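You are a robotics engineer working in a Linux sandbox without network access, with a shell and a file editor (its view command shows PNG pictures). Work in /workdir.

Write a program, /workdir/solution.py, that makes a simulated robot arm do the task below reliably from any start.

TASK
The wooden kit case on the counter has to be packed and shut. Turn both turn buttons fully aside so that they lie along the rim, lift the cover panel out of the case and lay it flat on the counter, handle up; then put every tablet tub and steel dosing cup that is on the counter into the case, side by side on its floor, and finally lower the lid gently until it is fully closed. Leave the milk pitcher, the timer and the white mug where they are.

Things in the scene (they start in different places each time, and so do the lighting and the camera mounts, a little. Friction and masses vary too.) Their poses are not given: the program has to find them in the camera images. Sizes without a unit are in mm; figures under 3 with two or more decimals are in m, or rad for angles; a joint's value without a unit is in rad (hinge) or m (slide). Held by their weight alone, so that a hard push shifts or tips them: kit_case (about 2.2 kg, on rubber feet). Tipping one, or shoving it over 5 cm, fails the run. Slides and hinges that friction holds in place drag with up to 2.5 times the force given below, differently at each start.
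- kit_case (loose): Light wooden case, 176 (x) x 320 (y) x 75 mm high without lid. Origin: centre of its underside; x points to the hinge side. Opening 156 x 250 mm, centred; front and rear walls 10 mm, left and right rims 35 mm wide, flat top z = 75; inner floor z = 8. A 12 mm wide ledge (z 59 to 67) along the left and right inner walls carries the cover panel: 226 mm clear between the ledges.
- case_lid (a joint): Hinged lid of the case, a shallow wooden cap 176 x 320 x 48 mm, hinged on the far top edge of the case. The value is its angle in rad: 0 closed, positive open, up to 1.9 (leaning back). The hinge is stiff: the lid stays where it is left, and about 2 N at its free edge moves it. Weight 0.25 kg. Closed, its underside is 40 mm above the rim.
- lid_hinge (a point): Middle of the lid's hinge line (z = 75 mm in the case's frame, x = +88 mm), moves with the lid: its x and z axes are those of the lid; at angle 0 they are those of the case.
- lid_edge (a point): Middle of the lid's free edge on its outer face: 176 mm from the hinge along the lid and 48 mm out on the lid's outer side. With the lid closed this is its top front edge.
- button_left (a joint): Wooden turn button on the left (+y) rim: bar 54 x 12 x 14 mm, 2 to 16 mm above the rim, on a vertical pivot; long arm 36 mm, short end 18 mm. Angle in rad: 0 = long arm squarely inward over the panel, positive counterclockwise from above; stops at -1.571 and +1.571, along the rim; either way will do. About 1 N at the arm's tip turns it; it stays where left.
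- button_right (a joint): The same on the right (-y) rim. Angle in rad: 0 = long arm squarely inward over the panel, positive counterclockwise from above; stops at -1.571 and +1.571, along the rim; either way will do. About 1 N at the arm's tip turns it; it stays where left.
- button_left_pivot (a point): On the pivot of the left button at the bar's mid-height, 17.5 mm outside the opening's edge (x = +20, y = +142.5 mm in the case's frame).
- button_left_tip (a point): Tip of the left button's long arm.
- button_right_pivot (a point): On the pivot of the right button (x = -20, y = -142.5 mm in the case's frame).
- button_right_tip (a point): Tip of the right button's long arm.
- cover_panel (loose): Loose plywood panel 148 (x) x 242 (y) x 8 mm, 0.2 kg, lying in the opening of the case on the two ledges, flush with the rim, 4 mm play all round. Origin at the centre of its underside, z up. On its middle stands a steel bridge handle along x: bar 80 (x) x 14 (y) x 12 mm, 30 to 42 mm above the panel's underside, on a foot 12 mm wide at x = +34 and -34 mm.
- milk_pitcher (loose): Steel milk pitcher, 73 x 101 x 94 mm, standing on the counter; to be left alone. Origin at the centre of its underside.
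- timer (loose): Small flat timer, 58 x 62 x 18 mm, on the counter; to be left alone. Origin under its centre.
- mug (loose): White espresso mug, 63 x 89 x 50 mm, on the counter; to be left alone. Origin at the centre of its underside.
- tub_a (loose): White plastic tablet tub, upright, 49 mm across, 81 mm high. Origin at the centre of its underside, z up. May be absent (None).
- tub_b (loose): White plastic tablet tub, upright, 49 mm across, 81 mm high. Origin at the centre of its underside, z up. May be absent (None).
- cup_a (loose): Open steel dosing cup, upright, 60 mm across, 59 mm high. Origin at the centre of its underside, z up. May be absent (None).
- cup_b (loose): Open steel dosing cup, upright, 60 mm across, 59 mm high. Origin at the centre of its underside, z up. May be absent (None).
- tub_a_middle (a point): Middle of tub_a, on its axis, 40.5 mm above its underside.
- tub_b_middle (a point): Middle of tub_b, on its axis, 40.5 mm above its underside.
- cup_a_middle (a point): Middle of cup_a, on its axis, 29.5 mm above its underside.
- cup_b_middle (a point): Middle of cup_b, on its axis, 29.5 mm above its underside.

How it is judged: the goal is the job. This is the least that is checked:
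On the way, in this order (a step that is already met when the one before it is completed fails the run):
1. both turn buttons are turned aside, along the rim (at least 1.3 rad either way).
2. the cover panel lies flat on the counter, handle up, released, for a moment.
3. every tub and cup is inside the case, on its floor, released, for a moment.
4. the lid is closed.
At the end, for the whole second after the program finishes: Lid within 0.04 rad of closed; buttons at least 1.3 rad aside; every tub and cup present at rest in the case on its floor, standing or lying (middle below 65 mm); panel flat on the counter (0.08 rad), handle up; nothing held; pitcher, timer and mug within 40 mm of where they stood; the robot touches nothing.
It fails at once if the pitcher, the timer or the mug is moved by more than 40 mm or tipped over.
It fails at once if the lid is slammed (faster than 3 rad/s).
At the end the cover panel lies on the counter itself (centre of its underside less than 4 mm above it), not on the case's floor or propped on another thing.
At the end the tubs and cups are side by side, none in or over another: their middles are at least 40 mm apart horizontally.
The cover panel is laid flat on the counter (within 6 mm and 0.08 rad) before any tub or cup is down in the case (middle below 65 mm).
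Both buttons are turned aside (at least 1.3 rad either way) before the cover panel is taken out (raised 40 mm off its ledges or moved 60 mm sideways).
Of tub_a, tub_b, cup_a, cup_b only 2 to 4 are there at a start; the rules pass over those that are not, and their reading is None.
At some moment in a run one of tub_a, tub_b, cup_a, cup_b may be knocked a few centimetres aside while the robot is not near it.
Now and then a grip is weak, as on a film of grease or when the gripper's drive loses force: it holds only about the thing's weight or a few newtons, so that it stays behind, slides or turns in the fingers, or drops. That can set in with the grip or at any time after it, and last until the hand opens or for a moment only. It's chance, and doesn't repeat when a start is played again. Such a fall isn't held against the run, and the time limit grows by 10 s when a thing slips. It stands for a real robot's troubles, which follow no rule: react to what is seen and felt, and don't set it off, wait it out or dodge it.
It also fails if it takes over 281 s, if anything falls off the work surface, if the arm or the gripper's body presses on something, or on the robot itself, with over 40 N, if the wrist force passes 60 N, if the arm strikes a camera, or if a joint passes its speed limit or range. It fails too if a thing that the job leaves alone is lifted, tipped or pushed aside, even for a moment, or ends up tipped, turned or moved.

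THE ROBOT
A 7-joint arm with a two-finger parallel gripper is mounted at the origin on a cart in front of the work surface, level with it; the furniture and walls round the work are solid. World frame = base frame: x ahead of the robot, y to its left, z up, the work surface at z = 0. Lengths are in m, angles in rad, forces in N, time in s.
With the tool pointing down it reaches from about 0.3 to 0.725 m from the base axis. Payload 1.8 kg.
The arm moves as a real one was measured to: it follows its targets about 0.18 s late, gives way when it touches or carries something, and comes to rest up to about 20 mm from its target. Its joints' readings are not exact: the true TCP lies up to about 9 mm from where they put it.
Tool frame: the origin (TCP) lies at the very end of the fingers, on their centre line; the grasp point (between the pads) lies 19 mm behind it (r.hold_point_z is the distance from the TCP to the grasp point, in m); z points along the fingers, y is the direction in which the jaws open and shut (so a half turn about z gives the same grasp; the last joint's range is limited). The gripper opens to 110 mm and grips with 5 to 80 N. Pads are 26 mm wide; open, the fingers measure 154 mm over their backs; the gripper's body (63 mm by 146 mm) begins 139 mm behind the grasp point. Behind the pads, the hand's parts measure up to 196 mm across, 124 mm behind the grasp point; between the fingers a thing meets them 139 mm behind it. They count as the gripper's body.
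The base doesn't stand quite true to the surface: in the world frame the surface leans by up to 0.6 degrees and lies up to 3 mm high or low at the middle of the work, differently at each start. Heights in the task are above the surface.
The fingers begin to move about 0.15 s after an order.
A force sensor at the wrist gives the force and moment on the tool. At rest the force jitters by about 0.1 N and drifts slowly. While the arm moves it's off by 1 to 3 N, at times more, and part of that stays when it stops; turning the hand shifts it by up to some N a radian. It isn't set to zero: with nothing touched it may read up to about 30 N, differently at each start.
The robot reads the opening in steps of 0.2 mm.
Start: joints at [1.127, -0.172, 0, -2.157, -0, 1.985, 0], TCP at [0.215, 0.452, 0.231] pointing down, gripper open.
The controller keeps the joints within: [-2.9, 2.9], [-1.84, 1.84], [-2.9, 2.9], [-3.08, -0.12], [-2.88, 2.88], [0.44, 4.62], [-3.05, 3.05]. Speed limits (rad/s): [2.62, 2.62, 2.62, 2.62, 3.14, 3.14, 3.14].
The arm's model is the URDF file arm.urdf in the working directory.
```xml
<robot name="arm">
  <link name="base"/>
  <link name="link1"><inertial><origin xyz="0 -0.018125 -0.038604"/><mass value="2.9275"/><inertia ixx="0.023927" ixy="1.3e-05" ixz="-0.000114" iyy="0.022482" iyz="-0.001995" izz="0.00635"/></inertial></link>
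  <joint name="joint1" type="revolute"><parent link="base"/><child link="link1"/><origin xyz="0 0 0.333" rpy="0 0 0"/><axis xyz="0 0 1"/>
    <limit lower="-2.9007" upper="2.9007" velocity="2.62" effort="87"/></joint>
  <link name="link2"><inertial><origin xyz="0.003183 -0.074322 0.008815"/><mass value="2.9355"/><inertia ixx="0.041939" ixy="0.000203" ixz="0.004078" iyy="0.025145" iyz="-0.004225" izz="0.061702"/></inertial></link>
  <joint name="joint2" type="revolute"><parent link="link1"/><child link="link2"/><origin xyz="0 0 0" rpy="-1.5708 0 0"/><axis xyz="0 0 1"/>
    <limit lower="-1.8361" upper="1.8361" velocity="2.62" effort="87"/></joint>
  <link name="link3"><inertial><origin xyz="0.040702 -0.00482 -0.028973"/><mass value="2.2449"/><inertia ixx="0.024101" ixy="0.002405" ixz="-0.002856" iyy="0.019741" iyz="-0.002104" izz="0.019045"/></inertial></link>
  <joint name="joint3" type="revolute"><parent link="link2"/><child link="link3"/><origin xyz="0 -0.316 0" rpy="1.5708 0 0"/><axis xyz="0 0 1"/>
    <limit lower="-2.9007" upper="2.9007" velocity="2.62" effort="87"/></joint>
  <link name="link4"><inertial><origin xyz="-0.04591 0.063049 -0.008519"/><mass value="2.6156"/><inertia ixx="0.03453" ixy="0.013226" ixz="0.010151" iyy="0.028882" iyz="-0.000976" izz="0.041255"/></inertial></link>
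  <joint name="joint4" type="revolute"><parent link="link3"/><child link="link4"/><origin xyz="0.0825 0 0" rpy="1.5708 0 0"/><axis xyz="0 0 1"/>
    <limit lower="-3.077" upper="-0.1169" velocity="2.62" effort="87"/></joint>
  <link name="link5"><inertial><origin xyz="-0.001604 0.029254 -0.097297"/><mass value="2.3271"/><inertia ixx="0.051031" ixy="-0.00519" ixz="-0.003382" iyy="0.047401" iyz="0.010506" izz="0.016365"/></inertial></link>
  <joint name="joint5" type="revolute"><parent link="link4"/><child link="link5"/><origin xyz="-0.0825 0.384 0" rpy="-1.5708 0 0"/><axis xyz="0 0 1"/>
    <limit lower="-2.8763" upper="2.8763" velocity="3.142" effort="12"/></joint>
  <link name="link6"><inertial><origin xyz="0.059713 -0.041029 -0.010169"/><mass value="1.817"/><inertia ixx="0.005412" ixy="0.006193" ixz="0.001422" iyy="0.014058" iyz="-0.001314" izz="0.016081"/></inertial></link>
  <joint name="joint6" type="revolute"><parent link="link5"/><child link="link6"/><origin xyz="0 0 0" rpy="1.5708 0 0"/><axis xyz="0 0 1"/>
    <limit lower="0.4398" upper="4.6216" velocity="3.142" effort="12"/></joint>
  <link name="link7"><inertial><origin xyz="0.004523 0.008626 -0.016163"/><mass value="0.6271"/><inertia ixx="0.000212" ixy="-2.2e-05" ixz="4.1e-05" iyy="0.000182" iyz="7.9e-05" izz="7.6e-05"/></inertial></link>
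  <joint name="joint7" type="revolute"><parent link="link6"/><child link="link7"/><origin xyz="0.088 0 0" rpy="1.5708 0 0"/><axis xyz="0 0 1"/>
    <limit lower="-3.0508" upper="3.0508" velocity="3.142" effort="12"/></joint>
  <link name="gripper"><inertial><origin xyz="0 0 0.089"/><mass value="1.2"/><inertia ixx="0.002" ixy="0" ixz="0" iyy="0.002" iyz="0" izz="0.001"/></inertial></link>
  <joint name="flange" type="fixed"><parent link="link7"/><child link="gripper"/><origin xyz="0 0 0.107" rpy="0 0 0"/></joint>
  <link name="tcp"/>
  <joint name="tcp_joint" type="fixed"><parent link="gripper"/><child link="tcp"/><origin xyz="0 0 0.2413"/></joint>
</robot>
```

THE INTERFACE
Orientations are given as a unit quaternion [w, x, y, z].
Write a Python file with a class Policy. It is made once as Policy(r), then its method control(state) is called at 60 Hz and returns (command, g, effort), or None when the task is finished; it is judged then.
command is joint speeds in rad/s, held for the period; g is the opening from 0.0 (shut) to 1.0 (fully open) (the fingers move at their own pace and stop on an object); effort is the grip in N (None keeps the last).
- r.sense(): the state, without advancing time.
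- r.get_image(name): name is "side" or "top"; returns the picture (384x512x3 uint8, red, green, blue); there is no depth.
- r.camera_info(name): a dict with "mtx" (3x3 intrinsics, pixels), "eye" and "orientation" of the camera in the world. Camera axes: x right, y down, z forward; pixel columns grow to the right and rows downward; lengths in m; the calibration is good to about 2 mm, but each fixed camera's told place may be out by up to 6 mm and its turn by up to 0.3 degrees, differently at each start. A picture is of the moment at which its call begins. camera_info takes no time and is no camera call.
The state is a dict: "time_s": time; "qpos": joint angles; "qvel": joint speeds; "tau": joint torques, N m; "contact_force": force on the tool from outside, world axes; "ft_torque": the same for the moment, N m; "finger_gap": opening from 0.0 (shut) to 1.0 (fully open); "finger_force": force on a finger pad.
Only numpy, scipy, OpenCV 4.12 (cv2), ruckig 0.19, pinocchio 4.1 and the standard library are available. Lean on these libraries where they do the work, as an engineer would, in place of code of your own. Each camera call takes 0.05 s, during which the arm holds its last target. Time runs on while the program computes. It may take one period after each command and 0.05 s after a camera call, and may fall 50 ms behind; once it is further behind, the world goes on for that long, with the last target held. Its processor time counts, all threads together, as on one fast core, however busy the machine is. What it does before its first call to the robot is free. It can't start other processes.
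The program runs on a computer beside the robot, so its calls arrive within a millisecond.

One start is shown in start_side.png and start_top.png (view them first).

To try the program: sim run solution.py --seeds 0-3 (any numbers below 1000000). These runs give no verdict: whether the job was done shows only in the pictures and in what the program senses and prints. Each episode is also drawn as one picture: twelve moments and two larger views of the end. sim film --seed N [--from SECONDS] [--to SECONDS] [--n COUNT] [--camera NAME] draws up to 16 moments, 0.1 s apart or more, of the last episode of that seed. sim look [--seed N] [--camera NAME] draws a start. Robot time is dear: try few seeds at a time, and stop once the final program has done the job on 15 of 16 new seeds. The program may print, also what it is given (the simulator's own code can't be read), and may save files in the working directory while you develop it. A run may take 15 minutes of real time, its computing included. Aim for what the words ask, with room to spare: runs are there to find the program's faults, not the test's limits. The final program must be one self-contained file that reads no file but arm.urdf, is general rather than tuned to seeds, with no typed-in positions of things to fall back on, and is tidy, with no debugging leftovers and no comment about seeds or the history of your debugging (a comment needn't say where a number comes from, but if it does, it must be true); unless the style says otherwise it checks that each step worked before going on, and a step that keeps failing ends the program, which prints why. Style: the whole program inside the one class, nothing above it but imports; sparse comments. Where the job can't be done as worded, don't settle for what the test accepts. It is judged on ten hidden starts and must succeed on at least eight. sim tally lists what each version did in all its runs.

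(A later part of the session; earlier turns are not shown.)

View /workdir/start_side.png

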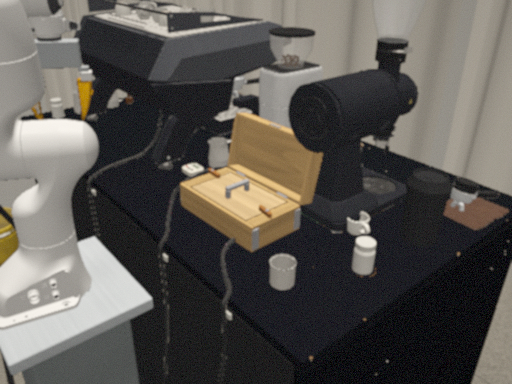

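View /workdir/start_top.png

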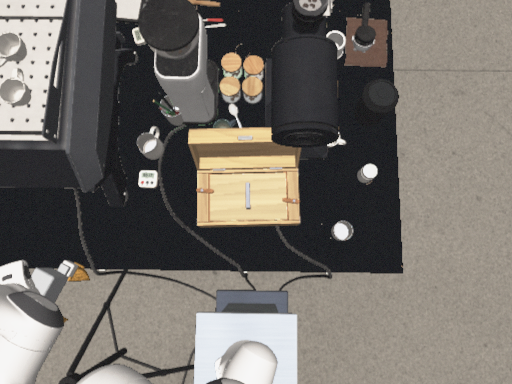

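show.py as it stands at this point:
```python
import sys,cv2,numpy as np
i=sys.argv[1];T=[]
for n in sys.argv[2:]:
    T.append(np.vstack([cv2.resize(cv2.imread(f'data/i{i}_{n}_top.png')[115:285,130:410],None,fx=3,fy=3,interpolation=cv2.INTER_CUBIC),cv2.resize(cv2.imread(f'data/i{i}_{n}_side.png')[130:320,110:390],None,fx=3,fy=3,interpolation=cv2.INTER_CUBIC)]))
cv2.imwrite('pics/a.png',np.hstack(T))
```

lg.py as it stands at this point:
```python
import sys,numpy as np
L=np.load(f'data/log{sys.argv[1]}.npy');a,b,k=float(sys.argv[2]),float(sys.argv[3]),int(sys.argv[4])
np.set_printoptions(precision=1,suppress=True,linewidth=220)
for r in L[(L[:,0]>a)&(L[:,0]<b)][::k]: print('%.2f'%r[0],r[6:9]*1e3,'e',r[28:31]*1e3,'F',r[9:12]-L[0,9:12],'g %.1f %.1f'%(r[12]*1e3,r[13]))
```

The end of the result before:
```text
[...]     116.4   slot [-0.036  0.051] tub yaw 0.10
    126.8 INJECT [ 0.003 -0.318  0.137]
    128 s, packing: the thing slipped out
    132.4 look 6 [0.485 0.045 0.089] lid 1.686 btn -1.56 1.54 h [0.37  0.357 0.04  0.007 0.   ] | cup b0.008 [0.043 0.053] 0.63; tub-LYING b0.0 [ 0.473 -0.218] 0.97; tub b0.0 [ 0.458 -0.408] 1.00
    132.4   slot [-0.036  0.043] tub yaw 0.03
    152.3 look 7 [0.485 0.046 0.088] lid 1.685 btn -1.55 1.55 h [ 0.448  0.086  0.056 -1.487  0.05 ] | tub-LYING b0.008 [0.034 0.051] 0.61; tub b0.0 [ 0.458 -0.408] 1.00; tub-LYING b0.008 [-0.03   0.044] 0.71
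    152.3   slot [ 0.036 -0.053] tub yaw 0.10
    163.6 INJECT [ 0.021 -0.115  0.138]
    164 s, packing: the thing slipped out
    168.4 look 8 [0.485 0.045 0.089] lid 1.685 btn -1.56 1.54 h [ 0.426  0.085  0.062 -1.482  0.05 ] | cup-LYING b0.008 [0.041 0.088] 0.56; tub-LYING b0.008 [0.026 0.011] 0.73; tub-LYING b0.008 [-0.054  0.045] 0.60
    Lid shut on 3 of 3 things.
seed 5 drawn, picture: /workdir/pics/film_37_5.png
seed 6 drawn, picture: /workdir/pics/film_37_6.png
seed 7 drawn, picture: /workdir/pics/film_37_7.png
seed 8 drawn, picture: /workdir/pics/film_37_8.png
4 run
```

```bash
cd /workdir; python3 show.py 26691 7 8; cp pics/a.png pics/b.png; python3 show.py 78133 2 4; python3 lg.py 54794 93 102 15; python3 lg.py 60695 0 0 1
```

View /workdir/pics/a.png

View /workdir/pics/b.png

```text
93.02 [ 474.  -176.7  138. ] e [-0.2 -0.4 -0.4] F [ 0.4 -0.9 -0.4] g 46.3 40.0
93.27 [ 483.2 -150.3  138.7] e [-0.  -0.2  0.3] F [ 1.3 -1.5 -1. ] g 46.3 40.0
93.52 [ 492.4 -120.1  138.8] e [-0.1 -0.3  0.4] F [ 0.6 -2.1 -0.7] g 51.2 0.0
93.77 [502.3 -85.6 139.8] e [-0.1  0.1  1.4] F [ 0.7  0.2 -0.6] g 47.5 0.0
94.02 [511.3 -48.3 137.5] e [-1.1 -0.6 -1. ] F [ 0.  -1.4 -0.7] g 42.2 39.8
94.27 [523.1  -6.1 138. ] e [ 0.2 -0.3 -0.5] F [-0.1 -2.3 -1.5] g 42.2 39.8
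94.52 [533.9  38.2 138.6] e [0.7 0.6 0.2] F [ 1.5  0.2 -0.6] g 42.2 39.8
94.77 [537.4  55.  138.2] e [ 0.5  1.7 -0.2] F [ 0.7 -0.9 -1. ] g 42.2 39.8
95.02 [537.3  53.9 138.2] e [ 0.4  0.5 -0.2] F [ 0.4 -1.2 -1.3] g 42.2 39.8
95.27 [537.2  53.9 138.1] e [ 0.3  0.4 -0.3] F [ 0.4 -0.9 -1.1] g 42.2 39.8
95.52 [536.4  53.8 132.8] e [-0.5  0.4  1.2] F [ 1.1 -1.4 -1.2] g 42.2 39.8
95.77 [536.4  54.2 120.5] e [-0.5  0.8  0.1] F [ 0.2 -0.5 -0.6] g 42.2 39.8
96.02 [536.7  54.4 109.3] e [-0.2  1.   0.1] F [ 0.9 -0.8 -1.1] g 42.2 39.8
96.27 [537.   53.   98.3] e [ 0.1 -0.4  0.4] F [ 0.  -1.1 -1.1] g 42.2 39.8
96.52 [537.   52.4  86.7] e [ 0.1 -1.1  0.1] F [ 0.6 -1.5 -0.7] g 42.2 39.8
96.77 [540.1  51.4  86.7] e [ 1.6 -0.8 -0.9] F [ 0.4 -0.6 -1.6] g 42.2 39.8
97.02 [538.3  50.1 106.8] e [ 0.5 -2.6 -1.6] F [-0.3 -0.5 -0.7] g 42.2 39.8
97.27 [537.8  51.9 133.3] e [ 0.8 -1.4  0.7] F [ 1.2 -0.  -0.7] g 42.2 39.8
97.52 [536.3  52.7 138.9] e [-0.6 -0.7  0.5] F [ 0.5 -0.6 -1.4] g 42.2 39.8
97.77 [536.3  52.8 138.8] e [-0.5  0.1  0.4] F [ 0.4 -0.6 -1.5] g 42.2 39.8
98.02 [531.4  31.1 137.9] e [ 0.2  2.4 -0.5] F [ 1.7  0.1 -1.3] g 42.2 39.8
98.27 [520.1 -17.4 138. ] e [-0.5 -1.8 -0.4] F [-1.2 -1.7 -1.2] g 42.2 39.8
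98.52 [509.7 -55.6 138.6] e [-0.4  1.   0.2] F [ 0.4 -0.5 -0.7] g 42.2 39.8
98.77 [501.6 -82.5 138.3] e [ 1.5 11.1 -0.2] F [ 1.8  7.8 -0.1] g 42.2 39.1
99.02 [497.1 -88.4 140.4] e [-3.  -4.3  2.6] F [ 0.7  1.9 -0.1] g 41.9 39.8
99.27 [501.2 -78.2 126.4] e [ 1.1  5.9 -0.6] F [ 0.8  1.2 -1.9] g 41.7 40.0
99.52 [500.2 -85.6 113.9] e [ 0.1 -1.5 -0.6] F [1.2 2.8 0. ] g 41.7 39.9
99.77 [500.3 -85.4 103.3] e [ 0.2 -1.2  1.3] F [-0.1  0.7 -1.9] g 41.7 40.0
100.02 [499.6 -85.6  88.9] e [-0.5 -1.5 -0.7] F [ 0.7 -0.5 -1.6] g 41.7 40.0
100.27 [504.3 -86.   87.2] e [1.9 0.  0.3] F [ 0.1 -0.5  0.9] g 43.5 13.3
100.52 [504.3 -85.8  87.1] e [1.9 0.3 0.3] F [ 0.9 -0.4  0.3] g 58.3 0.0
100.77 [504.3 -85.6  87. ] e [1.9 0.4 0.2] F [ 0.4 -0.6  0.3] g 58.3 0.0
101.02 [500.2 -84.4  94.5] e [-2.2  1.6 -1.8] F [ 0.  -0.7 -0.3] g 58.3 0.0
101.27 [504.2 -87.1 123.3] e [ 1.8 -1.   2.3] F [ 1.2 -1.6 -0.3] g 58.3 0.0
101.52 [500.6 -87.9 145. ] e [-1.8 -1.9 -1. ] F [-0.8 -0.7 -0. ] g 58.3 0.0
101.77 [501.9 -87.8 169.2] e [-0.5 -1.8  1.3] F [ 1.1 -1.5  0.6] g 58.3 0.0
```

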